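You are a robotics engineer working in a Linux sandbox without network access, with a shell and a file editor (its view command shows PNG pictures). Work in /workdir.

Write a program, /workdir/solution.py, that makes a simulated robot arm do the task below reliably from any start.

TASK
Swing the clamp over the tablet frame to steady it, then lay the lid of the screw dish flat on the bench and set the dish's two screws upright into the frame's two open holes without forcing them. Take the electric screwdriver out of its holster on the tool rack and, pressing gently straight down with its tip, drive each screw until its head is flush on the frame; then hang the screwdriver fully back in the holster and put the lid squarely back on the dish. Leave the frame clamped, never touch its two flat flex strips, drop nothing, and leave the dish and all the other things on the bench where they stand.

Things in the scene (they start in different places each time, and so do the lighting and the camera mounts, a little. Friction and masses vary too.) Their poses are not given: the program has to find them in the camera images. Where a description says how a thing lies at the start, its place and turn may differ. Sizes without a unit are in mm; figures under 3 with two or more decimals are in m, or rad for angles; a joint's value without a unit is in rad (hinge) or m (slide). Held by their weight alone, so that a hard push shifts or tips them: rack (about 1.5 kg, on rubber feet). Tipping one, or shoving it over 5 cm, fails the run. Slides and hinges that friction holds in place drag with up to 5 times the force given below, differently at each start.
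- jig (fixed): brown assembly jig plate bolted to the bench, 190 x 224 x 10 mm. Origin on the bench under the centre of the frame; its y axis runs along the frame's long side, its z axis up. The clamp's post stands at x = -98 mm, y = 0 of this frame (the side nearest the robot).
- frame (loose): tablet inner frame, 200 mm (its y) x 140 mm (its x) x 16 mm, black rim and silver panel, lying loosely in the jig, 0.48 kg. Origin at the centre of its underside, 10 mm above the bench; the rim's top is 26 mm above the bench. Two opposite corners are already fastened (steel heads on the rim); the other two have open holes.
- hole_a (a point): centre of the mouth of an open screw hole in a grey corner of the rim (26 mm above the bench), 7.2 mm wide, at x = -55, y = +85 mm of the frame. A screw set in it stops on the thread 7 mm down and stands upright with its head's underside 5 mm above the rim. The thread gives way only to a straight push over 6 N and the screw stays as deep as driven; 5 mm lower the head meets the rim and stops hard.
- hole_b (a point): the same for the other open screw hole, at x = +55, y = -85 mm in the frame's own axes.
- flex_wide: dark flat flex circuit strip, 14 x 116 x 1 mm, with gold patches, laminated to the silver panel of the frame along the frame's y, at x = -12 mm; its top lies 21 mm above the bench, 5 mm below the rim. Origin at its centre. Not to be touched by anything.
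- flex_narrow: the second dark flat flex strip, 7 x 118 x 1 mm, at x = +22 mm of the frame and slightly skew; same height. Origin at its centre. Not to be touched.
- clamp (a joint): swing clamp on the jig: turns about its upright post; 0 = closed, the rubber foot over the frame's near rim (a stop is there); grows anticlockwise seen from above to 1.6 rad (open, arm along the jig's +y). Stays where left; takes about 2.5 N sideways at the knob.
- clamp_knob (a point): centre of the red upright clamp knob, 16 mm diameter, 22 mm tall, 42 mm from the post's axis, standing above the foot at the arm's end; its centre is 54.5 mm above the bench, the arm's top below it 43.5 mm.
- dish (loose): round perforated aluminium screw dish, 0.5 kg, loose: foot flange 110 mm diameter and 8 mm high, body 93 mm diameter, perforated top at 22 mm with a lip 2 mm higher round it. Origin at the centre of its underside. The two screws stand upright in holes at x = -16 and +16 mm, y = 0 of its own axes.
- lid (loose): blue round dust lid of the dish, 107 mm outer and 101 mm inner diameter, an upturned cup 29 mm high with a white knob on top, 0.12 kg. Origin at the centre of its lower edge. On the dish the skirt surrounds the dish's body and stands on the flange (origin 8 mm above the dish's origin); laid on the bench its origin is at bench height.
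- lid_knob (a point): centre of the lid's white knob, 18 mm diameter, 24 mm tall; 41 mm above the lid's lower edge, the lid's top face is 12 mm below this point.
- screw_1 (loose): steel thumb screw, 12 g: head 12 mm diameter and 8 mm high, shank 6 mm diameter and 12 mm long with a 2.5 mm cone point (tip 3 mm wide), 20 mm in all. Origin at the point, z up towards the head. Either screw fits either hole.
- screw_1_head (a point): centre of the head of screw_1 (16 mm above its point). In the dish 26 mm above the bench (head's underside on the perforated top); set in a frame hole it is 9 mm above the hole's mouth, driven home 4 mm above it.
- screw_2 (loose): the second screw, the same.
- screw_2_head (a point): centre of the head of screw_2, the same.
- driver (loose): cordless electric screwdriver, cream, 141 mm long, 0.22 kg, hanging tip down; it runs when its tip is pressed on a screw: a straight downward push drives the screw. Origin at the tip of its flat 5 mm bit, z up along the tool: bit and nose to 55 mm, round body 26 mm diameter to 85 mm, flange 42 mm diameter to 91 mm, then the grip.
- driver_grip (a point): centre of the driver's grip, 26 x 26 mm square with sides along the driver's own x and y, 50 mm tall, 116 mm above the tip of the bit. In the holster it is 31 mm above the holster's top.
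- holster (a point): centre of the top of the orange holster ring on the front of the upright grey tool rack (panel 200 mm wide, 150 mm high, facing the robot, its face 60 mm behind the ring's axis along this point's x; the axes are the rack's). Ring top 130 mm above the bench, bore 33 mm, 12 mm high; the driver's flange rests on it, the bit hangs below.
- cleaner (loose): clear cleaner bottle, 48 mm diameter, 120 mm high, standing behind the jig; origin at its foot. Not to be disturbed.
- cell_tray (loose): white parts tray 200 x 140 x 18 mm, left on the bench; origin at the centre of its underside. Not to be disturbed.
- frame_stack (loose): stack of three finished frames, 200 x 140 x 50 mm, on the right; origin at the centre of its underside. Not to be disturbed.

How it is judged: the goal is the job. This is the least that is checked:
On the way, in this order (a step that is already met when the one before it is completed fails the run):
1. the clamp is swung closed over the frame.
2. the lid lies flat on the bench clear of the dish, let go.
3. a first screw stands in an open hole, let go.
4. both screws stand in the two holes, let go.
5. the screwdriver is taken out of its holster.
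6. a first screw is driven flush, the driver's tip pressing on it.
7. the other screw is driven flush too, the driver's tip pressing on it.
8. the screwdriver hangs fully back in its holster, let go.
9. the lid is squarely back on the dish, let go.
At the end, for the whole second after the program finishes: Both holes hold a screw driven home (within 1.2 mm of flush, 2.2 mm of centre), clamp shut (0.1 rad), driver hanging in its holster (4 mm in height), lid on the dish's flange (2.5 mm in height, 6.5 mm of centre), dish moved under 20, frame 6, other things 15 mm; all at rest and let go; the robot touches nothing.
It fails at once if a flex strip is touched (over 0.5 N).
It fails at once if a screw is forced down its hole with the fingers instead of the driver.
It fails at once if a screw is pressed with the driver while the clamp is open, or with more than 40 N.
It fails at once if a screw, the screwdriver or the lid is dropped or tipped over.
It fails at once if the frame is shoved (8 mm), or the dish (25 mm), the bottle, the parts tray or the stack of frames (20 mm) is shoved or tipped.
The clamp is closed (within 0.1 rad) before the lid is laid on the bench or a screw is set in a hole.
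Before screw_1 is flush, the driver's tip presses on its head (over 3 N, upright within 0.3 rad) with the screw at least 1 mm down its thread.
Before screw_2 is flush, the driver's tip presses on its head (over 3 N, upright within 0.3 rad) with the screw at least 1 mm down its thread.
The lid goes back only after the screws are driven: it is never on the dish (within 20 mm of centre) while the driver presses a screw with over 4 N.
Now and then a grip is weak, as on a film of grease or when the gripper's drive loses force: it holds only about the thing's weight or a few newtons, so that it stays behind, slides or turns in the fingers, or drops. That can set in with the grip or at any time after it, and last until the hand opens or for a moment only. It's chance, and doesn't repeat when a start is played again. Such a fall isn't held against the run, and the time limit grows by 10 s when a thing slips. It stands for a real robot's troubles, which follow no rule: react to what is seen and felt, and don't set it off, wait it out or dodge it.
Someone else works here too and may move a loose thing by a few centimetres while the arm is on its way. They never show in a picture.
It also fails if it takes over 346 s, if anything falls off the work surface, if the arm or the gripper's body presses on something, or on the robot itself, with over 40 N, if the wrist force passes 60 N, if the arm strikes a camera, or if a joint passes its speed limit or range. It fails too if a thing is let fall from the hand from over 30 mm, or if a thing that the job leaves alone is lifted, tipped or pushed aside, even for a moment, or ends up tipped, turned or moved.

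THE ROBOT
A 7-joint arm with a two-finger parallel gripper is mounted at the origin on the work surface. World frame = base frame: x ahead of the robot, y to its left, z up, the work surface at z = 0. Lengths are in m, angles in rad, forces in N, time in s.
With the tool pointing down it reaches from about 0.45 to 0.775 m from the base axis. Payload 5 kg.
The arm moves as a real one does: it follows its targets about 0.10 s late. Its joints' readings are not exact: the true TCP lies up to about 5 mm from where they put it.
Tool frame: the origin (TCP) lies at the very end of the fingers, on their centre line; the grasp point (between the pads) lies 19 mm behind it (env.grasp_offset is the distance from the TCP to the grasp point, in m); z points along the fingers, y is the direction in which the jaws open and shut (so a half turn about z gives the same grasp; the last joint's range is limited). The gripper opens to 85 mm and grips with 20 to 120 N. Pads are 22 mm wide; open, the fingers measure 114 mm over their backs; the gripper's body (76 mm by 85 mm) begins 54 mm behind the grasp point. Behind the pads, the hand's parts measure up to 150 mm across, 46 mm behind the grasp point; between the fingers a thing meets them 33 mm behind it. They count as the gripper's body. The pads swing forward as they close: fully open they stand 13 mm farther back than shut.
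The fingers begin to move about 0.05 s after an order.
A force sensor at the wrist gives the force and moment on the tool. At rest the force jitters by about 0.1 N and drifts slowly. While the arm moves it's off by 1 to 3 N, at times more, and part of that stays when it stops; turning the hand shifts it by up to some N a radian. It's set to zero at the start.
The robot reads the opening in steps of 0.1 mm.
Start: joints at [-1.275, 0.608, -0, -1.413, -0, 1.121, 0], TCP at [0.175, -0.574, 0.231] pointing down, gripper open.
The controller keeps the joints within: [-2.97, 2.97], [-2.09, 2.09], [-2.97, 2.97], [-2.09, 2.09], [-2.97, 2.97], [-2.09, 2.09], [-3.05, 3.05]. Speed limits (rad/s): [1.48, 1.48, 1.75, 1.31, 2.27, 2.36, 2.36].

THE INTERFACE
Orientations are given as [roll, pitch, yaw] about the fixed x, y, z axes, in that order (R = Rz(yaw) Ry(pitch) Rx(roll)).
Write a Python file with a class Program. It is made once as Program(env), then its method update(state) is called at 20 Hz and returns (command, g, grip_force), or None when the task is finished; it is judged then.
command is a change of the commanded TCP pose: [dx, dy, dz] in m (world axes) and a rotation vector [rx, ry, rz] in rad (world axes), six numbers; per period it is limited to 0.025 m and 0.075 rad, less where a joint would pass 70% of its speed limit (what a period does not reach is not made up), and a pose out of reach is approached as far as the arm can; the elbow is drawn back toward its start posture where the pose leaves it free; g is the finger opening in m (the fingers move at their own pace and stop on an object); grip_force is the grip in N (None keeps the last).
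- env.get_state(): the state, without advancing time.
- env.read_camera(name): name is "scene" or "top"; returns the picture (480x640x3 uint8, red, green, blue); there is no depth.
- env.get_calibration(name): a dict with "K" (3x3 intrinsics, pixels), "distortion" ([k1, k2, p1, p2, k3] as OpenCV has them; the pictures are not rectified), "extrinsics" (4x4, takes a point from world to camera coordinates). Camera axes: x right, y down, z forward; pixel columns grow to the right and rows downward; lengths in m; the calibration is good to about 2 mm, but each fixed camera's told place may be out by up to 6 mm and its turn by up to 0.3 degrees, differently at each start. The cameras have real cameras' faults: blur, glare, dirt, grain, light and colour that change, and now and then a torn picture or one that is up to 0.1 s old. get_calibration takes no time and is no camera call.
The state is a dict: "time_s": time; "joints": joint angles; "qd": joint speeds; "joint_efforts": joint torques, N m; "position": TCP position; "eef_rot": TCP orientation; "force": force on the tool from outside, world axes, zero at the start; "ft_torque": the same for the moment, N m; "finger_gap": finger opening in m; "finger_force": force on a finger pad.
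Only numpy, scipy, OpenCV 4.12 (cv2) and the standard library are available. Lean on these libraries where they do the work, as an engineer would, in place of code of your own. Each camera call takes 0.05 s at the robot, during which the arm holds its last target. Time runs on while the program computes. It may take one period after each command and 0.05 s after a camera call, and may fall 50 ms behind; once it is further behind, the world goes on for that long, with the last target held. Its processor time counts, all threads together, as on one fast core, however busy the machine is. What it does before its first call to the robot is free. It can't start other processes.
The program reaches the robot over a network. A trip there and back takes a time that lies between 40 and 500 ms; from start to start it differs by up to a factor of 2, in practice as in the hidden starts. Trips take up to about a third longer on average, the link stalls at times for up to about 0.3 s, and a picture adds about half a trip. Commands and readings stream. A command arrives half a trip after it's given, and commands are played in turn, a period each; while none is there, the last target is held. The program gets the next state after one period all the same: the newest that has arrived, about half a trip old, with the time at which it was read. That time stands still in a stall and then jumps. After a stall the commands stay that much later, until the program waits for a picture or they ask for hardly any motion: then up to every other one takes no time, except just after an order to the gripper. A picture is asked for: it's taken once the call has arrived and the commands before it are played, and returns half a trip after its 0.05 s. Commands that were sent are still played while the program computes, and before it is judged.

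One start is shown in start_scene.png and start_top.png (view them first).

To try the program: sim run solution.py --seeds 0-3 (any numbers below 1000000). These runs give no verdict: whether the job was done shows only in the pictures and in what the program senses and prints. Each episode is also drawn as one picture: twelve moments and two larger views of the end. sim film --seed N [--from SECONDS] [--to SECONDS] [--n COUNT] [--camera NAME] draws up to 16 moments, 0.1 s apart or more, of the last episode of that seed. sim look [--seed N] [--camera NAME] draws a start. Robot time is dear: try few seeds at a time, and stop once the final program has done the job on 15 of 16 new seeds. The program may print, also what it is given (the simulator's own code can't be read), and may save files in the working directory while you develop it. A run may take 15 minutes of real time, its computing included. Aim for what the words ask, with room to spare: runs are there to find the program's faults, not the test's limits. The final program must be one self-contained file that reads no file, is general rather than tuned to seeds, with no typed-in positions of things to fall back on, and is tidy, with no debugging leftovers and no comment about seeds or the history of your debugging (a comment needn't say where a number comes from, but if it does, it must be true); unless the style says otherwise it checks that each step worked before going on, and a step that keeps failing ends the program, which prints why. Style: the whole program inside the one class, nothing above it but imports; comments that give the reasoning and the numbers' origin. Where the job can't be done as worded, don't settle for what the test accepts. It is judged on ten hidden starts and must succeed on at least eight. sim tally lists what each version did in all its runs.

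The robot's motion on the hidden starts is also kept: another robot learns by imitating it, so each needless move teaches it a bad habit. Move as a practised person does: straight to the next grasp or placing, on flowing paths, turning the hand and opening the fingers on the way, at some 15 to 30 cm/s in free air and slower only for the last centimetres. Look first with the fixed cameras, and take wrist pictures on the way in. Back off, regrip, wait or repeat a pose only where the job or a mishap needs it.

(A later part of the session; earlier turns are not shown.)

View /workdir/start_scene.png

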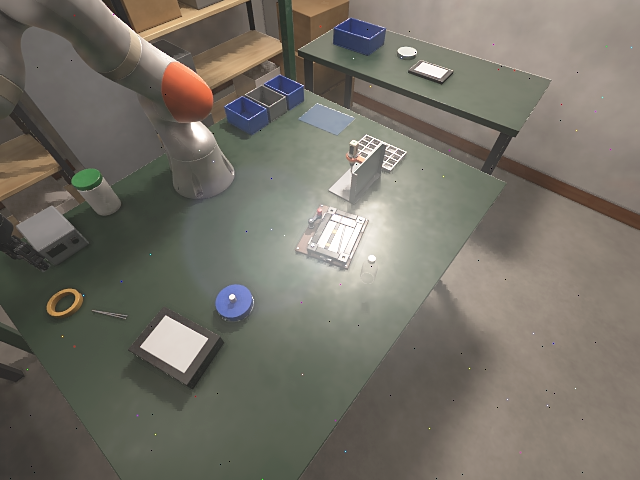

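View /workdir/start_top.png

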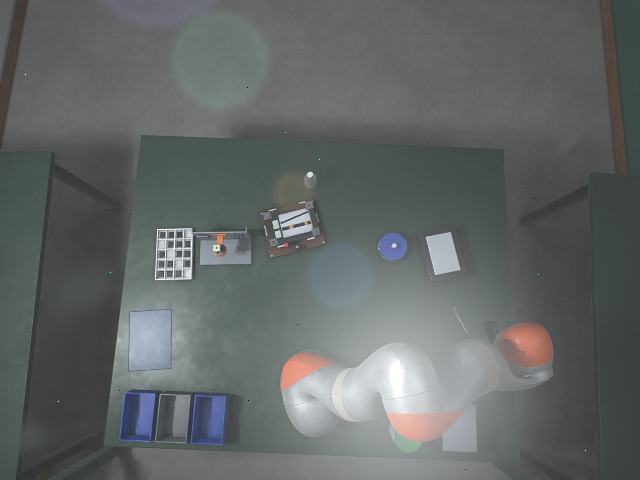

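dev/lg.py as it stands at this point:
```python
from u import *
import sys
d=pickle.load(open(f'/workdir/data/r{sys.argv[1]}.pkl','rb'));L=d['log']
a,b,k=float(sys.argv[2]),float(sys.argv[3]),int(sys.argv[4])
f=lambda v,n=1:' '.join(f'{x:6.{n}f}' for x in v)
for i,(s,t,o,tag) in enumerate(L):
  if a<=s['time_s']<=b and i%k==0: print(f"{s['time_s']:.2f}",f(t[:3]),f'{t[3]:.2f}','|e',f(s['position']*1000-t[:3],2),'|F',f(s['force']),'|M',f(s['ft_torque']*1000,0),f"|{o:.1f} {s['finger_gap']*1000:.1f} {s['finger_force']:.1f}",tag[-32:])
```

```bash
cd /workdir/dev; python3 lg.py 2 6 20.3 8; python3 lg.py 2 24.8 27.3 3; python3 lg.py 2 34.8 40 2;python3 lg.py 2 45 48.2 2; echo; python3 lg.py 3 5 47 9
python3 - <<'E'
from u import *
o=[]
for s in(2,3):
  d=pickle.load(open(f'../data/r{s}.pkl','rb'))
  for k in(4,5,6,7,8,11):
    n,_,t,_,im,*_=d['pics'][k];c=proj(d['cal'][n],np.r_[d['vars']['lid'][n],22]/1000).astype(int);h=20 if k>7 else 60
    o.append(cv2.resize(im[c[1]-h:c[1]+h,c[0]-h:c[0]+h],(480,480),interpolation=cv2.INTER_CUBIC))
save('/tmp/a.png',grid(o,4))
E
```

View /tmp/a.png

View /workdir/pics/film_14_2.png

```text
6.03  469.6   48.6   55.0 1.44 |e  -4.47   0.57   6.40 |F   -1.8    1.7    0.3 |M    -21      1     12 |44.0 44.0 0.0 move
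6.42  478.8   47.0   55.0 1.42 |e  -8.58   1.51  -0.00 |F   -1.9    1.3   -0.3 |M    -17     -6     18 |44.0 44.0 0.0 move
6.81  483.1   44.8   55.0 1.33 |e  -4.45   2.30  -0.09 |F   -5.3    6.7    1.9 |M   1102    984    -86 |44.0 44.0 2.6 move
7.22  486.4   42.6   55.0 1.24 |e  -3.34   2.39  -0.08 |F   -5.9    6.7    0.9 |M   1072    798    -86 |44.0 44.0 2.4 move
7.62  489.5   40.0   55.0 1.15 |e  -3.16   2.55  -0.09 |F   -5.4    4.7    0.4 |M    710    777    -40 |44.0 44.0 2.3 move
8.03  492.3   37.2   55.0 1.06 |e  -2.99   2.69  -0.11 |F   -5.4    3.4    0.2 |M    399    818     -0 |44.0 44.0 2.2 move
8.42  494.9   34.1   55.0 0.97 |e  -2.86   2.89  -0.14 |F   -5.3    1.9   -0.4 |M    113    932     43 |44.0 44.0 2.1 move
8.82  497.1   30.8   55.0 0.88 |e  -2.64   2.95  -0.16 |F   -6.4    0.6   -0.5 |M   -147   1089     77 |44.0 44.0 2.0 move
9.22  499.1   27.3   55.0 0.79 |e  -2.42   3.12  -0.18 |F   -6.5    0.6   -1.5 |M   -175   1172     93 |44.0 44.0 1.9 move
9.62  500.7   23.7   55.0 0.70 |e  -2.13   3.41  -0.18 |F   -6.9    1.6   -0.7 |M    -26   1129     83 |44.0 44.0 1.9 move
10.02  502.0   19.9   55.0 0.61 |e  -1.80   3.59  -0.17 |F   -6.6    2.5   -0.6 |M    120   1097     75 |44.0 44.0 1.9 move
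10.42  503.0   16.0   55.0 0.52 |e  -1.43   3.71  -0.16 |F   -6.1    2.8   -0.9 |M    238   1040     66 |44.0 44.0 1.9 move
10.82  503.6   12.0   55.0 0.42 |e  -1.20   3.80  -0.17 |F   -4.6    3.3   -0.7 |M    424    878     45 |44.0 44.0 2.0 move
11.22  504.0    9.7   55.0 0.37 |e  -0.86   2.19  -0.16 |F   -5.2    4.0   -0.5 |M    431    958     59 |44.0 44.0 1.9 stopslow/hold
11.62  504.0    9.7   55.0 0.37 |e  -0.50   0.15  -0.15 |F   -4.8    3.8   -1.1 |M    458    882     53 |44.0 44.0 1.8 stopslow/hold
12.03  504.0    9.4   55.0 0.37 |e  -0.51   0.45  -0.14 |F   -4.8    3.6   -1.0 |M    436    857     56 |44.0 44.0 1.8 stopslow
12.43  504.1    8.6   55.0 0.36 |e  -0.59   0.89  -0.14 |F   -4.7    4.0   -0.9 |M    500    861     51 |44.0 44.0 1.9 stopslow
12.82  504.2    7.9   55.0 0.34 |e  -0.56   0.92  -0.14 |F   -4.7    4.0   -0.7 |M    517    845     45 |44.0 44.0 1.9 stopslow
13.22  504.3    7.1   55.0 0.33 |e  -0.56   0.92  -0.14 |F   -4.7    3.9   -1.0 |M    531    840     40 |44.0 44.0 1.9 stopslow
13.62  504.4    6.3   55.0 0.32 |e  -0.57   0.91  -0.14 |F   -4.7    3.9   -0.7 |M    533    860     53 |44.0 44.0 1.9 stopslow
14.03  504.5    5.5   55.0 0.31 |e  -0.58   0.91  -0.14 |F   -4.7    4.1   -1.1 |M    539    896     55 |44.0 44.0 1.9 stopslow
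14.42  504.6    4.7   55.0 0.30 |e  -0.60   0.91  -0.14 |F   -4.5    4.3   -0.9 |M    527    922     62 |44.0 44.0 1.9 stopslow
14.82  504.7    3.9   55.0 0.28 |e  -0.61   0.91  -0.15 |F   -5.1    4.2   -0.9 |M    524    962     63 |44.0 44.0 1.9 stopslow
15.22  504.8    3.1   55.0 0.27 |e  -0.64   0.90  -0.15 |F   -5.5    4.4   -0.6 |M    511   1021     64 |44.0 44.0 1.9 stopslow
15.62  504.9    2.3   55.0 0.26 |e  -0.59   0.93  -0.14 |F   -4.9    4.7   -0.3 |M    564    920     55 |44.0 44.0 2.0 stopslow
16.02  505.0    1.5   55.0 0.25 |e  -0.65   0.89  -0.15 |F   -5.5    4.5   -0.0 |M    528   1027     72 |44.0 44.0 1.9 stopslow
16.43  505.1    0.7   55.0 0.24 |e  -0.61   0.91  -0.15 |F   -4.8    4.6   -0.6 |M    579    967     58 |44.0 44.0 2.0 stopslow
16.79  505.2   -0.1   55.0 0.22 |e  -0.59   0.99  -0.14 |F   -4.7    4.4   -0.8 |M    641    892     61 |44.0 44.0 2.1 stopslow
17.23  505.3   -0.9   55.0 0.21 |e  -0.78   1.39  -0.18 |F   -6.5    8.9   -0.4 |M   1525   1275     63 |44.0 44.0 4.2 stopslow
17.62  505.4   -1.7   55.0 0.20 |e  -0.98   1.74  -0.21 |F   -8.4   13.5    0.5 |M   2593   1728     83 |44.0 44.0 6.9 stopslow
18.02  505.5   -2.5   55.0 0.19 |e  -1.20   2.10  -0.26 |F  -10.6   18.7    1.7 |M   3704   2171     93 |44.0 44.0 9.6 stopslow
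18.43  505.5   -2.7   55.0 0.18 |e  -1.32   1.87  -0.30 |F  -12.9   24.4    3.2 |M   4830   2633    104 |44.0 44.0 12.3 stopslow/hold
18.82  505.5   -2.7   55.0 0.18 |e  -1.38   1.77  -0.31 |F  -13.4   26.9    3.4 |M   5365   2793    106 |44.0 44.0 13.6 stopslow/hold
19.22  505.4   -2.2   55.0 0.18 |e  -1.25   1.33  -0.31 |F  -13.4   26.8    3.4 |M   5363   2778    111 |44.0 44.0 13.6 stopmove
19.62  504.5    1.0   55.0 0.17 |e  -0.38  -1.91  -0.30 |F  -13.3   25.9    3.2 |M   5193   2735    115 |44.0 44.0 13.1 stopmove
20.02  503.6    4.5   55.0 0.15 |e   0.43  -4.12  -0.22 |F   -6.4    5.9   -1.1 |M    902   1271     91 |44.0 44.0 2.7 stopmove
24.88  501.5   12.6   55.0 0.12 |e  -0.01  -0.01   0.00 |F   -0.2    1.2    0.2 |M    -16      6     -4 |18.4 21.7 0.0 grip
25.02  501.5   12.6   55.0 0.12 |e  -0.01  -0.01   0.00 |F   -0.3    1.3    0.2 |M    -16     12     -4 |17.2 20.5 0.0 grip
25.18  501.5   12.6   55.0 0.12 |e  -0.01   0.02   0.01 |F   -0.5    3.0    0.2 |M    338     52    -12 |16.0 19.3 0.8 grip
25.32  501.5   12.6   55.0 0.12 |e  -0.05   0.30   0.01 |F   -1.1    7.3    0.8 |M   1254    169    -21 |14.8 18.1 2.9 grip
25.47  501.5   12.6   55.0 0.12 |e  -0.08   0.57   0.02 |F   -2.0   11.5    2.1 |M   2174    294    -32 |13.6 17.0 5.2 grip
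25.62  501.5   12.6   55.0 0.12 |e  -0.11   0.88   0.03 |F   -2.4   15.9    2.9 |M   3089    411    -50 |12.4 15.8 7.3 grip
25.77  501.5   12.6   55.0 0.12 |e  -0.13   1.09   0.04 |F   -2.7   17.8    4.2 |M   3549    507    -52 |11.2 14.8 13.6 grip
25.93  501.5   12.6   55.0 0.12 |e  -0.12   1.11   0.07 |F   -2.7   17.5    4.7 |M   3502    529    -50 |10.4 14.3 19.4 griphold
26.07  501.5   12.6   55.0 0.12 |e  -0.12   1.10   0.06 |F   -2.7   17.3    4.7 |M   3439    523    -54 |10.4 14.3 19.4 griphold
26.22  501.5   12.6   55.0 0.12 |e  -0.13   1.07   0.06 |F   -2.8   16.9    4.6 |M   3373    519    -60 |10.4 14.3 19.4 griphold
26.38  501.5   12.6   55.0 0.12 |e  -0.12   1.08   0.05 |F   -2.8   16.9    4.7 |M   3376    522    -56 |10.4 14.3 19.4 griphold
26.52  501.5   12.6   55.0 0.12 |e  -0.12   1.07   0.06 |F   -2.7   16.9    4.6 |M   3373    518    -61 |44.0 14.3 19.4 griphold
26.67  501.5   12.6   55.0 0.12 |e  -0.12   1.08   0.06 |F   -2.7   16.7    4.6 |M   3367    525    -55 |44.0 14.3 19.4 griphold
26.82  501.5   12.6   55.0 0.12 |e  -0.13   1.08   0.06 |F   -2.8   16.8    4.7 |M   3372    524    -61 |44.0 14.3 19.4 griphold
26.98  501.5   12.6   55.0 0.12 |e  -0.03   0.24   0.02 |F   -0.7    0.6   -0.1 |M    -41      8    -12 |44.0 23.9 0.0 griphold
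27.12  501.5   12.6   55.9 0.12 |e  -0.01  -0.01  -0.87 |F   -0.5    1.2   -0.1 |M    -15     10     -3 |44.0 43.7 0.0 move
27.27  501.5   12.6   68.7 0.12 |e  -0.01  -0.01 -13.74 |F   -0.5    1.2    0.0 |M    -11      7     -4 |44.0 44.0 0.0 move
34.83  653.4 -198.9   35.5 0.00 |e  -0.01  -0.01   0.75 |F   -0.3    1.1   -0.2 |M     -3      5     -1 |44.0 44.0 0.0 lidslow
34.92  653.4 -198.9   35.3 0.00 |e  -0.02  -0.01   0.71 |F   -0.4    0.9   -0.2 |M     -1      4    -10 |44.0 44.0 0.0 lidslow
35.02  653.4 -198.9   35.1 0.00 |e  -0.02  -0.01   0.71 |F   -0.5    1.1   -0.3 |M     -4     -2    -12 |44.0 44.0 0.0 lidslow
35.12  653.4 -198.9   34.9 0.00 |e  -0.01  -0.02   0.73 |F   -0.8    1.2    1.4 |M     67     83     -2 |44.0 44.0 0.9 lidslow
35.22  653.4 -198.9   34.7 0.00 |e   0.00  -0.02   0.86 |F   -1.9    1.4    5.5 |M    229    334     25 |44.0 44.0 2.8 lidslow
35.31  653.4 -198.9   34.6 0.00 |e   0.08  -0.02   0.92 |F   -2.3    1.6    8.7 |M    338    452     38 |44.0 44.0 4.4 lidslow/hold
35.41  653.4 -198.9   34.6 0.00 |e   0.13  -0.01   0.85 |F   -3.1    1.9   12.3 |M    470    619     59 |44.0 44.0 6.2 lidslow/hold
35.52  653.4 -198.9   34.6 0.00 |e   0.19  -0.02   0.78 |F   -4.0    2.1   16.3 |M    616    794     79 |44.0 44.0 8.2 lidslow/hold
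35.62  653.4 -198.9   34.6 0.00 |e   0.26  -0.04   0.75 |F   -4.5    2.3   19.0 |M    717    913     88 |44.0 44.0 9.6 lidslow/hold
35.73  653.4 -198.9   34.6 0.00 |e   0.28  -0.05   0.74 |F   -4.5    2.2   19.1 |M    725    924     86 |44.0 44.0 9.7 lidslow/hold
35.83  653.4 -198.9   34.6 0.00 |e   0.28  -0.05   0.74 |F   -4.5    2.2   19.2 |M    729    930     98 |44.0 44.0 9.7 lidslow/hold
35.92  653.4 -198.9   34.6 0.00 |e   0.26  -0.04   0.72 |F   -4.5    2.2   19.1 |M    723    931     96 |44.0 44.0 9.7 lidslow/hold
36.02  653.4 -198.9   34.6 0.00 |e   0.26  -0.05   0.73 |F   -4.4    2.4   19.3 |M    729    934     89 |44.0 44.0 9.7 lidslow/hold
36.12  653.4 -198.9   34.6 0.00 |e   0.27  -0.05   0.73 |F   -4.5    2.3   19.3 |M    727    936    100 |44.0 44.0 9.7 lidslow/hold
36.23  653.4 -198.9   34.6 0.00 |e   0.28  -0.05   0.74 |F   -4.5    2.2   19.1 |M    726    937     97 |44.0 44.0 9.7 lidslow/hold
36.32  653.4 -198.9   35.1 0.00 |e   0.27  -0.04   0.22 |F   -4.5    2.3   19.2 |M    725    936     90 |44.0 44.0 9.7 lidmove
36.42  653.4 -198.9   38.1 0.00 |e   0.27  -0.05  -2.76 |F   -4.5    2.3   19.2 |M    727    932     98 |44.0 44.0 9.7 lidmove
36.52  653.4 -198.9   38.6 0.00 |e   0.27  -0.03  -3.27 |F   -4.5    2.3   19.2 |M    722    931     88 |44.0 44.0 9.7 lidhold
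36.62  653.4 -198.9   38.6 0.00 |e   0.23  -0.05  -3.15 |F   -3.1    1.6   12.5 |M    450    637     60 |44.0 44.0 6.5 lidhold
36.73  653.4 -198.9   38.6 0.00 |e  -0.02  -0.02  -1.96 |F   -0.4    1.3   -0.1 |M     -4     14      2 |44.0 44.0 0.0 lidhold
36.82  653.4 -198.9   38.6 0.00 |e   0.03  -0.03  -0.40 |F    0.2    1.4    0.2 |M     -5      3     -2 |44.0 44.0 0.0 lidhold
36.92  653.4 -198.9   38.6 0.00 |e   0.01  -0.01  -0.03 |F    0.0    1.2   -0.1 |M    -12     12     -5 |44.0 44.0 0.0 lidhold
37.01  653.4 -198.9   38.6 0.00 |e  -0.01  -0.01  -0.00 |F    0.0    1.3   -0.2 |M     -7      7      1 |44.0 44.0 0.0 lidhold
37.12  653.4 -198.9   38.6 0.00 |e  -0.01  -0.00   0.00 |F    0.0    1.2   -0.1 |M    -11     12      2 |0.0 44.0 0.0 lidhold
37.22  653.4 -198.9   38.6 0.00 |e  -0.01  -0.01   0.00 |F    0.0    1.3   -0.2 |M    -10      5     -4 |0.0 44.0 0.0 lidhold
37.33  653.4 -198.9   38.6 0.00 |e  -0.01   0.01   0.00 |F    0.0    1.3   -0.2 |M     -6      9     -1 |0.0 44.0 0.0 lidhold
37.42  653.4 -198.9   38.6 0.00 |e  -0.01  -0.00   0.01 |F    0.1    1.3   -0.3 |M     -5      9      1 |0.0 40.5 0.0 lidhold
37.51  653.4 -198.9   38.6 0.00 |e   0.00  -0.01   0.02 |F   -0.0    1.2   -0.2 |M     -6     10     -3 |0.0 28.2 0.0 lidhold
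37.59  653.4 -198.9   38.6 0.00 |e   0.00   0.00   0.04 |F   -3.1    2.1    7.9 |M    319    460     -6 |0.0 16.5 40.7 lidhold
37.59  653.4 -198.9   38.6 0.00 |e   0.00   0.00   0.04 |F   -3.1    2.1    7.9 |M    319    460     -6 |0.0 16.5 40.7 lidhold
37.82  653.4 -198.9   38.6 0.00 |e   0.08  -0.02   0.13 |F   -0.0    1.3    3.0 |M    103     37      2 |0.0 16.5 39.0 lidhold
37.91  653.4 -198.9   38.6 0.00 |e   0.08  -0.01   0.10 |F    0.2    1.3    1.5 |M     83    -36      3 |0.0 17.0 25.3 lidhold
38.02  653.4 -198.9   38.6 0.00 |e   0.06  -0.02   0.08 |F    0.3    1.0    1.6 |M     70    -41      2 |0.0 17.1 22.7 lidhold
38.12  653.4 -198.9   38.6 0.00 |e   0.06  -0.02   0.08 |F    0.3    1.1    1.6 |M     58    -37     -4 |0.0 17.1 22.7 lidhold
38.23  653.4 -198.9   38.6 0.00 |e   0.07  -0.02   0.08 |F    0.3    1.1    1.7 |M     61    -51      2 |0.0 17.1 22.7 lidhold
38.33  653.4 -198.9   39.5 0.00 |e   0.07  -0.00  -0.81 |F    0.4    1.1    1.5 |M     58    -48     -2 |0.0 17.1 22.7 lidmove
38.42  653.4 -198.9   46.3 0.00 |e   0.08  -0.02  -7.59 |F    0.5    1.1    1.6 |M     54    -48     -1 |0.0 17.1 22.7 lidmove
38.52  653.4 -198.9   59.9 0.00 |e   0.08  -0.02 -21.23 |F    0.5    1.1    1.6 |M     56    -62     -9 |0.0 17.1 22.7 lidmove
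38.62  653.4 -198.9   78.7 0.00 |e   0.04  -0.00 -39.92 |F    0.3    1.2   -0.6 |M     55    -12     -4 |0.0 17.1 22.6 lidmove
38.71  653.4 -198.9   92.3 0.00 |e  -0.17   0.05 -51.68 |F   -0.3    1.1   -2.4 |M    -11     12     -6 |0.0 17.1 22.4 lidmove
38.83  653.4 -198.9   99.1 0.00 |e  -0.23   0.05 -48.94 |F   -0.5    1.4   -3.5 |M     -8     -2     -3 |0.0 17.1 22.4 lidmove
38.92  653.4 -198.9  100.0 0.00 |e  -0.16   0.05 -34.61 |F   -0.2   -0.0   -2.1 |M      8     11     -1 |0.0 17.1 22.4 lidhold
39.02  653.4 -198.9  100.0 0.00 |e   0.07  -0.04 -19.06 |F   -0.3    1.1    0.7 |M     -8     -3     -8 |0.0 17.1 22.4 lidhold
39.12  653.4 -198.9  100.0 0.00 |e   0.17  -0.06  -6.16 |F    0.4    1.6   -0.2 |M    -13      8     -7 |0.0 17.1 22.4 lidhold
39.23  653.4 -198.9  100.0 0.00 |e   0.16  -0.06  -1.04 |F   -0.3    1.2   -0.2 |M     -6      4     -4 |0.0 17.1 22.4 lidhold
39.33  653.4 -198.9  100.0 0.00 |e   0.03  -0.03  -0.13 |F   -0.5    0.9   -1.2 |M     -4      1    -10 |0.0 17.1 22.4 lidhold
39.42  653.4 -198.9  100.0 0.00 |e  -0.03  -0.00  -0.06 |F   -0.5    0.9   -1.2 |M     -5      4     -2 |0.0 17.1 22.4 lidhold
39.52  653.4 -198.9  100.0 0.00 |e  -0.05  -0.01  -0.04 |F   -0.5    0.8   -1.2 |M     -1     -2     -9 |0.0 17.1 22.4 lidhold
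39.62  653.4 -198.9  100.0 0.00 |e  -0.04   0.02  -0.05 |F   -0.4    0.9   -1.3 |M     -3      3     -6 |0.0 17.1 22.4 lidhold
39.73  653.4 -198.9  100.0 0.00 |e  -0.05   0.00  -0.05 |F   -0.4    0.9   -1.4 |M     -4      1    -11 |0.0 17.1 22.4 lidhold
39.82  653.4 -198.9  100.0 0.00 |e  -0.05   0.00  -0.05 |F   -0.5    0.9   -1.3 |M     -9      3     -7 |0.0 17.1 22.4 lidhold
39.92  652.8 -199.1  100.0 0.01 |e   0.53   0.12  -0.04 |F   -0.4    0.8   -1.4 |M     -1      4     -2 |0.0 17.1 22.4 putmove
45.09  516.5 -228.3   30.9 1.57 |e  -0.05   0.00   0.96 |F   -2.2    1.3   -0.8 |M     -8    -13     13 |0.0 17.1 22.4 putslow
45.20  516.5 -228.3   30.7 1.57 |e  -0.04   0.03   0.94 |F   -2.4    1.3   -0.8 |M     -9    -14     19 |0.0 17.1 22.4 putslow
45.30  516.5 -228.3   30.5 1.57 |e  -0.04   0.02   0.93 |F   -2.3    1.4   -0.8 |M     -7     -7     21 |0.0 17.1 22.4 putslow
45.39  516.5 -228.3   30.3 1.57 |e  -0.03  -0.00   0.96 |F   -2.3    1.5   -0.9 |M    -11    -12     17 |0.0 17.1 22.4 putslow
45.49  516.5 -228.3   30.1 1.57 |e  -0.03  -0.00   0.96 |F   -2.3    1.3   -0.8 |M    -14     -3     21 |0.0 17.1 22.4 putslow
45.59  516.5 -228.3   29.9 1.57 |e  -0.02  -0.01   0.97 |F   -1.9    1.1   -0.1 |M    -20     -7     16 |0.0 17.1 22.4 putslow
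45.69  516.5 -228.3   29.7 1.57 |e   0.02  -0.01   1.01 |F   -2.3    1.2    2.1 |M      7     61     16 |0.0 17.1 22.6 putslow
45.80  516.5 -228.3   29.5 1.57 |e   0.01  -0.02   1.02 |F   -2.5    1.3    2.1 |M     -1     77     18 |0.0 17.1 22.8 putslow
45.90  516.5 -228.3   29.3 1.57 |e   0.02  -0.02   1.03 |F   -2.5    1.2    2.2 |M      3     72     15 |0.0 17.1 23.0 putslow
46.00  516.5 -228.3   29.1 1.57 |e   0.02  -0.03   1.02 |F   -2.3    1.3    2.3 |M      3     80      9 |0.0 17.1 23.2 putslow
46.10  516.5 -228.3   28.9 1.57 |e   0.02  -0.02   1.03 |F   -2.3    1.4    2.2 |M     -7     70     14 |0.0 17.1 23.3 putslow
46.19  516.5 -228.3   28.7 1.57 |e   0.03  -0.02   1.05 |F   -2.6    1.4    4.1 |M     37    174     19 |0.0 17.1 24.5 putslow
46.29  516.5 -228.3   28.7 1.57 |e   0.03  -0.04   0.95 |F   -4.1    2.0   10.4 |M    162    559      7 |0.0 17.1 28.1 putslow/hold
46.40  516.5 -228.3   28.7 1.57 |e   0.06  -0.06   0.89 |F   -6.0    2.6   17.1 |M    272    947      0 |0.0 17.1 32.0 putslow/hold
46.50  516.5 -228.3   28.7 1.57 |e   0.06  -0.09   0.79 |F   -6.9    2.8   21.8 |M    301   1206     -6 |0.0 17.4 24.6 putslow/hold
46.59  516.5 -228.3   28.7 1.57 |e   0.08  -0.15   0.74 |F   -8.5    2.7   26.9 |M    324   1510     -1 |0.0 17.6 24.3 putslow/hold
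46.70  516.5 -228.3   28.7 1.57 |e   0.10  -0.19   0.69 |F   -9.3    2.9   29.9 |M    340   1688    -13 |0.0 17.7 23.6 putslow/hold
46.80  516.5 -228.3   28.7 1.57 |e   0.10  -0.19   0.70 |F   -9.5    3.1   30.0 |M    363   1699    -13 |0.0 17.7 23.3 putslow/hold
46.90  516.5 -228.3   28.7 1.57 |e   0.09  -0.18   0.68 |F   -9.4    3.1   30.1 |M    375   1695    -19 |0.0 17.7 23.3 putslow/hold
47.00  516.5 -228.3   28.7 1.57 |e   0.09  -0.19   0.68 |F   -9.4    3.0   30.0 |M    379   1689    -12 |0.0 17.7 23.3 putslow/hold
47.10  516.5 -228.3   28.7 1.57 |e   0.09  -0.19   0.68 |F   -9.4    3.2   29.8 |M    372   1686    -20 |0.0 17.7 23.2 putslow/hold
47.19  516.5 -228.3   28.7 1.57 |e   0.10  -0.18   0.68 |F   -9.4    3.1   29.7 |M    392   1674    -12 |0.0 17.7 23.2 putslow/hold
47.30  516.5 -228.3   28.7 1.57 |e   0.10  -0.17   0.68 |F   -9.4    3.2   29.7 |M    389   1672    -17 |44.0 17.7 23.2 puthold
47.39  516.5 -228.3   28.7 1.57 |e   0.09  -0.19   0.68 |F   -9.3    3.1   29.6 |M    362   1673    -20 |44.0 17.7 23.0 puthold
47.49  516.5 -228.3   28.7 1.57 |e   0.10  -0.19   0.67 |F   -9.3    3.0   29.5 |M    361   1662    -16 |44.0 17.7 23.0 puthold
47.60  516.5 -228.3   28.7 1.57 |e   0.09  -0.19   0.67 |F   -9.2    3.1   29.5 |M    377   1655    -12 |44.0 17.7 23.0 puthold
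47.69  516.5 -228.3   28.7 1.57 |e   0.56  -0.24   0.61 |F    1.6    0.9    8.8 |M    -65   -319     22 |44.0 23.6 4.9 puthold
47.80  516.5 -228.3   28.7 1.57 |e   0.05  -0.01   0.07 |F   -2.1    1.4    0.1 |M    -13    -10     18 |44.0 39.7 0.0 puthold
47.89  516.5 -228.3   31.9 1.57 |e  -0.02  -0.01  -3.18 |F   -1.8    1.6   -0.0 |M     -9     -8     26 |44.0 44.0 0.0 putmove
47.98  516.5 -228.3   41.4 1.57 |e  -0.00   0.00 -12.66 |F   -2.0    1.5    0.0 |M    -11     -9     24 |44.0 44.0 0.0 putmove
48.10  516.5 -228.3   57.2 1.57 |e  -0.01  -0.02 -28.48 |F   -1.9    1.4    0.1 |M     -6    -13     18 |44.0 44.0 0.0 putmove
48.19  516.5 -228.3   79.3 1.57 |e  -0.01  -0.01 -50.64 |F   -1.8    1.5    0.1 |M    -12    -13     22 |44.0 44.0 0.0 putmove

5.40  510.6  166.9   78.1 0.87 |e  -0.03  -0.00  28.38 |F   -1.6   -0.3   -1.4 |M    -17     33      2 |44.0 44.0 0.0 move
5.84  510.6  166.9   55.9 0.87 |e  -0.01   0.01  15.52 |F   -2.1   -1.1   -0.4 |M    -23     35      2 |44.0 44.0 0.0 move
6.30  517.7  160.8   55.0 0.86 |e  -5.73   4.87   0.06 |F   -1.8   -0.7   -0.0 |M    -17     33      8 |44.0 44.0 0.0 move
6.75  522.7  154.9   55.0 0.79 |e  -3.21   4.17  -0.09 |F   -8.4    8.4    1.8 |M   1837   1522    -19 |44.0 44.0 5.4 move
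7.19  524.5  150.8   55.0 0.69 |e  -1.69   3.61  -0.07 |F   -7.3    8.5   -0.2 |M   1947   1217    -33 |44.0 44.0 5.3 move
7.64  525.9  146.5   55.0 0.59 |e  -1.70   4.30  -0.10 |F   -7.8    7.7   -0.3 |M   1756   1299      3 |44.0 44.0 5.1 move
8.09  526.9  142.1   55.0 0.48 |e  -1.46   4.39  -0.15 |F   -8.5    7.1   -0.5 |M   1577   1482     51 |44.0 44.0 5.0 move
8.55  527.4  137.6   55.0 0.38 |e  -1.20   4.30  -0.20 |F   -9.6    6.5   -1.2 |M   1436   1744     98 |44.0 44.0 4.9 move
9.00  527.4  133.1   55.0 0.28 |e  -0.97   4.27  -0.25 |F  -10.5    6.0   -0.9 |M   1352   2041    144 |44.0 44.0 4.8 move
9.45  527.0  128.6   55.0 0.18 |e  -0.76   4.25  -0.30 |F  -13.1    6.0   -0.5 |M   1353   2411    201 |44.0 44.0 4.6 move
9.90  526.2  124.1   55.0 0.07 |e  -0.32   4.32  -0.27 |F  -10.6    7.4   -1.5 |M   1604   1983    174 |44.0 44.0 4.6 move
10.35  526.2  123.8   55.0 0.07 |e  -0.82   0.65  -0.24 |F   -9.3    8.1   -2.8 |M   1735   1654    162 |44.0 44.0 4.5 stopslow/hold
10.80  526.2  123.7   55.0 0.07 |e  -0.84   0.70  -0.24 |F   -9.5    8.5   -2.6 |M   1762   1689    158 |44.0 44.0 4.6 stopslow
11.25  526.0  122.8   55.0 0.05 |e  -0.72   1.36  -0.24 |F   -9.6    8.7   -2.5 |M   1794   1686    156 |44.0 44.0 4.6 stopslow
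11.70  525.8  121.9   55.0 0.04 |e  -0.71   1.38  -0.23 |F   -9.4    8.8   -2.6 |M   1833   1672    157 |44.0 44.0 4.6 stopslow
12.15  525.7  121.1   55.0 0.03 |e  -0.70   1.40  -0.23 |F   -9.2    9.0   -2.7 |M   1860   1672    155 |44.0 44.0 4.7 stopslow
12.60  525.5  120.2   55.0 0.01 |e  -0.72   1.40  -0.24 |F   -9.2    9.3   -2.5 |M   1884   1690    156 |44.0 44.0 4.7 stopslow
13.05  525.4  119.3   55.0 -0.00 |e  -0.74   1.41  -0.24 |F   -9.4    9.4   -2.7 |M   1914   1742    169 |44.0 44.0 4.7 stopslow
13.50  525.2  118.4   55.0 -0.01 |e  -0.76   1.42  -0.25 |F   -9.5    9.7   -2.6 |M   1940   1785    176 |44.0 44.0 4.7 stopslow
13.95  525.0  117.5   55.0 -0.03 |e  -0.79   1.42  -0.25 |F  -10.0    9.9   -2.1 |M   1977   1875    184 |44.0 44.0 4.7 stopslow
14.40  524.9  116.6   55.0 -0.04 |e  -0.85   1.43  -0.26 |F  -10.4    9.8   -2.1 |M   2014   1977    203 |44.0 44.0 4.7 stopslow
14.85  524.7  115.8   55.0 -0.06 |e  -0.53   1.46  -0.20 |F   -7.7    9.9   -3.1 |M   2046   1283    123 |44.0 44.0 4.9 stopslow
15.30  524.5  114.9   55.0 -0.07 |e  -0.58   1.56  -0.20 |F   -8.2   11.7   -2.9 |M   2438   1461    158 |44.0 44.0 5.7 stopslow
15.74  524.4  114.0   55.0 -0.08 |e  -0.68   2.02  -0.20 |F   -8.6   17.9   -3.2 |M   3710   1683    194 |44.0 44.0 8.7 stopslow
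16.20  524.2  113.1   55.0 -0.10 |e  -0.77   2.51  -0.20 |F  -10.0   24.1   -3.3 |M   5069   1924    244 |44.0 44.0 11.8 stopslow
16.65  524.2  112.8   55.0 -0.10 |e  -0.96   2.39  -0.20 |F  -11.5   30.7   -3.5 |M   6438   2151    288 |44.0 44.0 14.9 stopslow/hold
17.10  524.2  112.8   55.0 -0.10 |e  -1.03   2.38  -0.20 |F  -11.8   32.0   -3.8 |M   6728   2220    305 |44.0 44.0 15.5 stopslow/hold
17.55  524.2  113.8   55.0 -0.11 |e  -1.06   1.36  -0.20 |F  -11.9   32.0   -3.7 |M   6715   2227    305 |44.0 44.0 15.5 stopmove
18.00  524.3  117.7   55.0 -0.13 |e  -1.30  -1.74  -0.27 |F  -12.9   18.3   -1.9 |M   3834   2523    303 |44.0 44.0 8.5 stopmove
18.45  524.5  121.6   55.0 -0.15 |e  -0.11  -3.28  -0.00 |F   -0.7   -0.2   -0.5 |M    -13     19     -5 |44.0 44.0 0.0 stopmove
18.90  524.6  125.4   55.0 -0.17 |e  -0.13  -3.28  -0.00 |F   -0.8    0.1   -0.4 |M     -2     30     -4 |44.0 44.0 0.0 stopmove
19.35  524.6  127.3   55.0 -0.18 |e  -0.04  -1.29   0.01 |F   -1.3   -0.3   -0.0 |M     -6     21    -10 |44.0 44.0 0.0 griphold
19.79  524.6  127.3   55.0 -0.18 |e  -0.01  -0.00  -0.00 |F   -1.0   -0.3   -0.3 |M     -1     25     -7 |44.0 44.0 0.0 griphold
20.25  524.6  127.3   55.0 -0.18 |e   0.00   0.01   0.01 |F   -1.0   -0.2   -0.4 |M     -7     23     -7 |40.8 43.4 0.0 grip
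20.69  524.6  127.3   55.0 -0.18 |e  -0.01  -0.00   0.00 |F   -1.0   -0.2   -0.4 |M     -7     27     -7 |37.2 40.0 0.0 grip
21.15  524.6  127.3   55.0 -0.18 |e  -0.01  -0.00   0.00 |F   -1.0   -0.2   -0.4 |M     -7     23     -4 |33.6 36.2 0.0 grip
21.59  524.6  127.3   55.0 -0.18 |e  -0.01   0.02  -0.00 |F   -1.1   -0.2   -0.4 |M     -8     29     -6 |30.0 32.8 0.0 grip
22.05  524.6  127.3   55.0 -0.18 |e   0.00  -0.01   0.00 |F   -1.1   -0.2   -0.4 |M     -7     24     -9 |26.4 29.0 0.0 grip
22.50  524.6  127.3   55.0 -0.18 |e  -0.00   0.01   0.01 |F   -1.0   -0.2   -0.3 |M     -9     25     -5 |22.8 25.4 0.0 grip
22.95  524.6  127.3   55.0 -0.18 |e   0.07   0.27   0.05 |F   -0.4    4.7    0.5 |M   1076    -81    -10 |19.2 21.9 2.6 grip
23.40  524.6  127.3   55.0 -0.18 |e   0.28   1.24   0.18 |F    1.1   17.2    0.5 |M   3763   -319     -4 |15.6 18.4 8.9 grip
23.84  524.6  127.3   55.0 -0.18 |e   0.48   2.17   0.30 |F    1.8   28.0    0.2 |M   5870   -547    -12 |12.0 15.1 13.8 grip
24.29  524.6  127.3   55.0 -0.18 |e   0.51   2.26   0.33 |F    1.8   28.9    0.5 |M   6116   -578     -4 |10.4 14.3 19.5 griphold
24.75  524.6  127.3   55.0 -0.18 |e   0.53   2.27   0.34 |F    1.9   28.9    0.5 |M   6122   -583      3 |44.0 14.3 19.5 griphold
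25.19  524.6  127.3   55.0 -0.18 |e  -0.01   0.01   0.00 |F   -1.1    0.4   -0.3 |M     -3     32      2 |44.0 42.5 0.0 griphold
25.64  524.6  127.3  109.3 -0.18 |e  -0.07  -0.02 -53.75 |F   -0.9    0.4   -1.1 |M     -2     29     -2 |44.0 44.0 0.0 move
26.10  522.2  136.4  209.4 -0.17 |e   2.57  -9.03 -81.08 |F   -0.9    1.9   -2.0 |M      1     24      3 |44.0 44.0 0.0 move
26.55  496.9  230.8  220.0 -0.09 |e  23.29 -86.07  -5.49 |F   -0.8   -1.3    1.0 |M    -73      2     -2 |44.0 44.0 0.0 move
26.99  471.6  325.2  209.5 -0.01 |e  21.31 -78.50  10.53 |F   -0.1   -0.6   -1.0 |M     -2     27      5 |44.0 44.0 0.0 move
27.45  469.1  334.4  110.4 0.00 |e   1.40  -4.49  90.12 |F   -1.2    1.4    0.4 |M     40     41      4 |44.0 44.0 0.0 move
27.90  469.1  334.4   60.9 0.00 |e   0.03   0.04  35.49 |F   -0.6    1.3   -2.6 |M     -4     25      0 |44.0 44.0 0.0 move
28.34  469.1  334.4   43.0 0.00 |e  -0.01   0.00  14.95 |F   -1.3    0.3    0.2 |M    -10     24     -0 |44.0 44.0 0.0 lidslow/hold
28.80  469.1  334.4   43.0 0.00 |e  -0.04  -0.02   0.03 |F   -1.2    0.2   -0.3 |M     -0     32     -4 |44.0 44.0 0.0 lidslow/hold
29.25  469.1  334.4   42.7 0.00 |e  -0.00  -0.00   0.31 |F   -1.1    0.4   -0.4 |M     -2     28      2 |44.0 44.0 0.0 lidslow
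29.68  469.1  334.4   41.8 0.00 |e  -0.00   0.00   0.79 |F   -0.9    0.3   -0.3 |M     -5     27     -0 |44.0 44.0 0.0 lidslow
30.15  469.1  334.4   40.9 0.00 |e  -0.01  -0.00   0.76 |F   -1.1    0.2   -0.0 |M     -9     16     -0 |44.0 44.0 0.0 lidslow
30.60  469.1  334.4   40.0 0.00 |e  -0.01  -0.01   0.75 |F   -1.1   -0.0   -0.2 |M     -8     25     -5 |44.0 44.0 0.0 lidslow
31.05  469.1  334.4   39.1 0.00 |e   0.00  -0.00   0.77 |F   -1.0    0.1   -0.0 |M     -3     26     -3 |44.0 44.0 0.0 lidslow
31.50  469.1  334.4   38.2 0.00 |e  -0.01  -0.00   0.66 |F   -1.0    0.3   -0.1 |M    -10     27     -5 |44.0 44.0 0.0 lidslow
31.95  469.1  334.4   37.3 0.00 |e  -0.01   0.01   0.66 |F   -0.9    0.0   -0.2 |M    -14     26     -2 |44.0 44.0 0.0 lidslow
32.40  469.1  334.4   36.4 0.00 |e  -0.00   0.01   0.67 |F   -1.3   -0.0   -0.4 |M     -1     35     -2 |44.0 44.0 0.0 lidslow
32.84  469.1  334.4   35.5 0.00 |e   0.00   0.00   0.69 |F   -1.3   -0.0   -0.2 |M     -8     29      1 |44.0 44.0 0.0 lidslow
33.30  469.1  334.4   34.6 0.00 |e   0.01   0.01   0.70 |F   -1.7   -0.1    3.1 |M    -65    171      4 |44.0 44.0 1.7 lidslow
33.75  469.1  334.4   34.5 0.00 |e   0.19   0.15   0.59 |F   -5.3   -2.7   22.5 |M   -599    928      5 |44.0 44.0 11.4 lidslow/hold
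34.20  469.1  334.4   34.5 0.00 |e   0.20   0.14   0.59 |F   -5.3   -2.6   22.5 |M   -610    931     13 |44.0 44.0 11.4 lidslow/hold
34.65  469.1  334.4   38.5 0.00 |e   0.17   0.12  -3.38 |F   -4.7   -2.1   18.3 |M   -504    801     11 |44.0 44.0 9.3 lidhold
35.10  469.1  334.4   38.5 0.00 |e  -0.00  -0.00   0.01 |F   -1.2   -0.1   -0.5 |M     -8     37     -2 |44.0 44.0 0.0 lidhold
35.55  469.1  334.4   38.5 0.00 |e  -0.01  -0.00  -0.00 |F   -1.3   -0.0   -0.5 |M     -2     32      1 |0.0 29.5 0.0 lidhold
35.99  469.1  334.4   38.5 0.00 |e   0.10   0.09   0.16 |F   -1.5   -0.3    4.8 |M      1    121     10 |0.0 16.5 38.9 lidhold
36.45  469.1  334.4   41.9 0.00 |e   0.11   0.10  -3.27 |F   -1.3   -0.3    4.7 |M      4     87     -0 |0.0 16.5 38.9 lidmove
36.90  469.1  334.4   99.1 0.00 |e  -0.18  -0.09 -43.32 |F   -1.5   -0.2   -2.6 |M     -6     33      2 |0.0 16.5 39.0 lidmove
37.35  469.1  334.4  100.0 0.00 |e   0.02   0.02  -0.18 |F   -1.1   -0.0   -1.2 |M     -2     29      4 |0.0 16.5 39.0 lidhold
37.80  469.1  334.4  100.0 0.00 |e  -0.05  -0.03  -0.06 |F   -1.2    0.0   -1.4 |M    -10     24     -2 |0.0 16.5 39.0 lidhold
38.86  489.4  334.4  100.0 0.23 |e -19.97  -0.02  -0.05 |F   -1.9   -0.4   -1.5 |M    -10     63    -13 |0.0 16.5 39.0 putmove
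39.31  541.5  334.4  100.0 0.81 |e -34.68   0.06  -0.08 |F   -1.3   -0.5   -2.1 |M    -29     -0      1 |0.0 16.5 39.0 putmove
39.76  593.5  334.4   99.2 1.40 |e -35.52   0.08   0.71 |F   -2.5   -1.0   -1.3 |M    -15     39      9 |0.0 16.5 39.0 putmove
40.21  609.1  334.4   42.3 1.57 |e  -4.60   0.02  46.58 |F   -1.1   -1.6   -0.4 |M    -32    -15     15 |0.0 16.5 39.0 putmove
40.66  609.1  334.4   34.5 1.57 |e  -0.25  -0.10   0.61 |F   -1.7   -1.4   -2.3 |M    -23     32     18 |0.0 16.5 39.0 putslow/hold
41.10  609.1  334.4   34.5 1.57 |e  -0.06  -0.03  -0.08 |F   -2.0   -1.3   -1.5 |M    -19     42     12 |0.0 16.5 39.0 putslow/hold
41.56  609.1  334.4   33.7 1.57 |e  -0.04  -0.04   0.57 |F   -1.9   -1.1   -1.6 |M    -15     32     14 |0.0 16.5 39.0 putslow
42.01  609.1  334.4   32.8 1.57 |e  -0.07  -0.03   0.57 |F   -2.1   -1.2   -1.5 |M    -16     40      8 |0.0 16.5 39.0 putslow
42.46  609.1  334.4   31.9 1.57 |e  -0.06  -0.03   0.58 |F   -1.7   -1.3   -1.8 |M    -22     37     15 |0.0 16.5 39.0 putslow
42.91  609.1  334.4   31.0 1.57 |e  -0.05  -0.03   0.60 |F   -1.8   -1.5   -0.8 |M    -44     72     19 |0.0 16.5 39.1 putslow
43.36  609.1  334.4   30.1 1.57 |e   0.16   0.01   0.86 |F   -1.1   -2.4    5.2 |M   -156    142     30 |0.0 16.5 39.8 putslow
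43.81  609.1  334.4   30.1 1.57 |e   0.27   0.07   0.68 |F   -4.7   -3.8   17.1 |M   -498    873     22 |0.0 16.5 41.0 putslow/hold
44.26  609.1  334.4   30.1 1.57 |e   0.26   0.07   0.67 |F   -4.7   -3.7   16.5 |M   -467    871     14 |0.0 16.5 41.0 putslow/hold
44.70  609.1  334.4   30.1 1.57 |e   0.12   0.05   0.25 |F   -2.0   -1.5   -0.8 |M    -26     46     19 |44.0 23.6 0.0 puthold
45.16  609.1  334.4   42.6 1.57 |e  -0.00  -0.01 -12.49 |F   -1.7   -1.2   -0.2 |M    -19     35      8 |44.0 44.0 0.0 putmove
45.61  609.1  334.4  123.0 1.57 |e  -0.12  -0.07 -58.66 |F   -1.9   -0.8   -1.4 |M    -26     33     17 |44.0 44.0 0.0 putmove
46.65  609.1  334.4  130.0 1.57 |e  -0.01   0.01   0.00 |F   -1.8   -1.7   -0.5 |M    -35     29     11 |44.0 44.0 0.0 puthold
```

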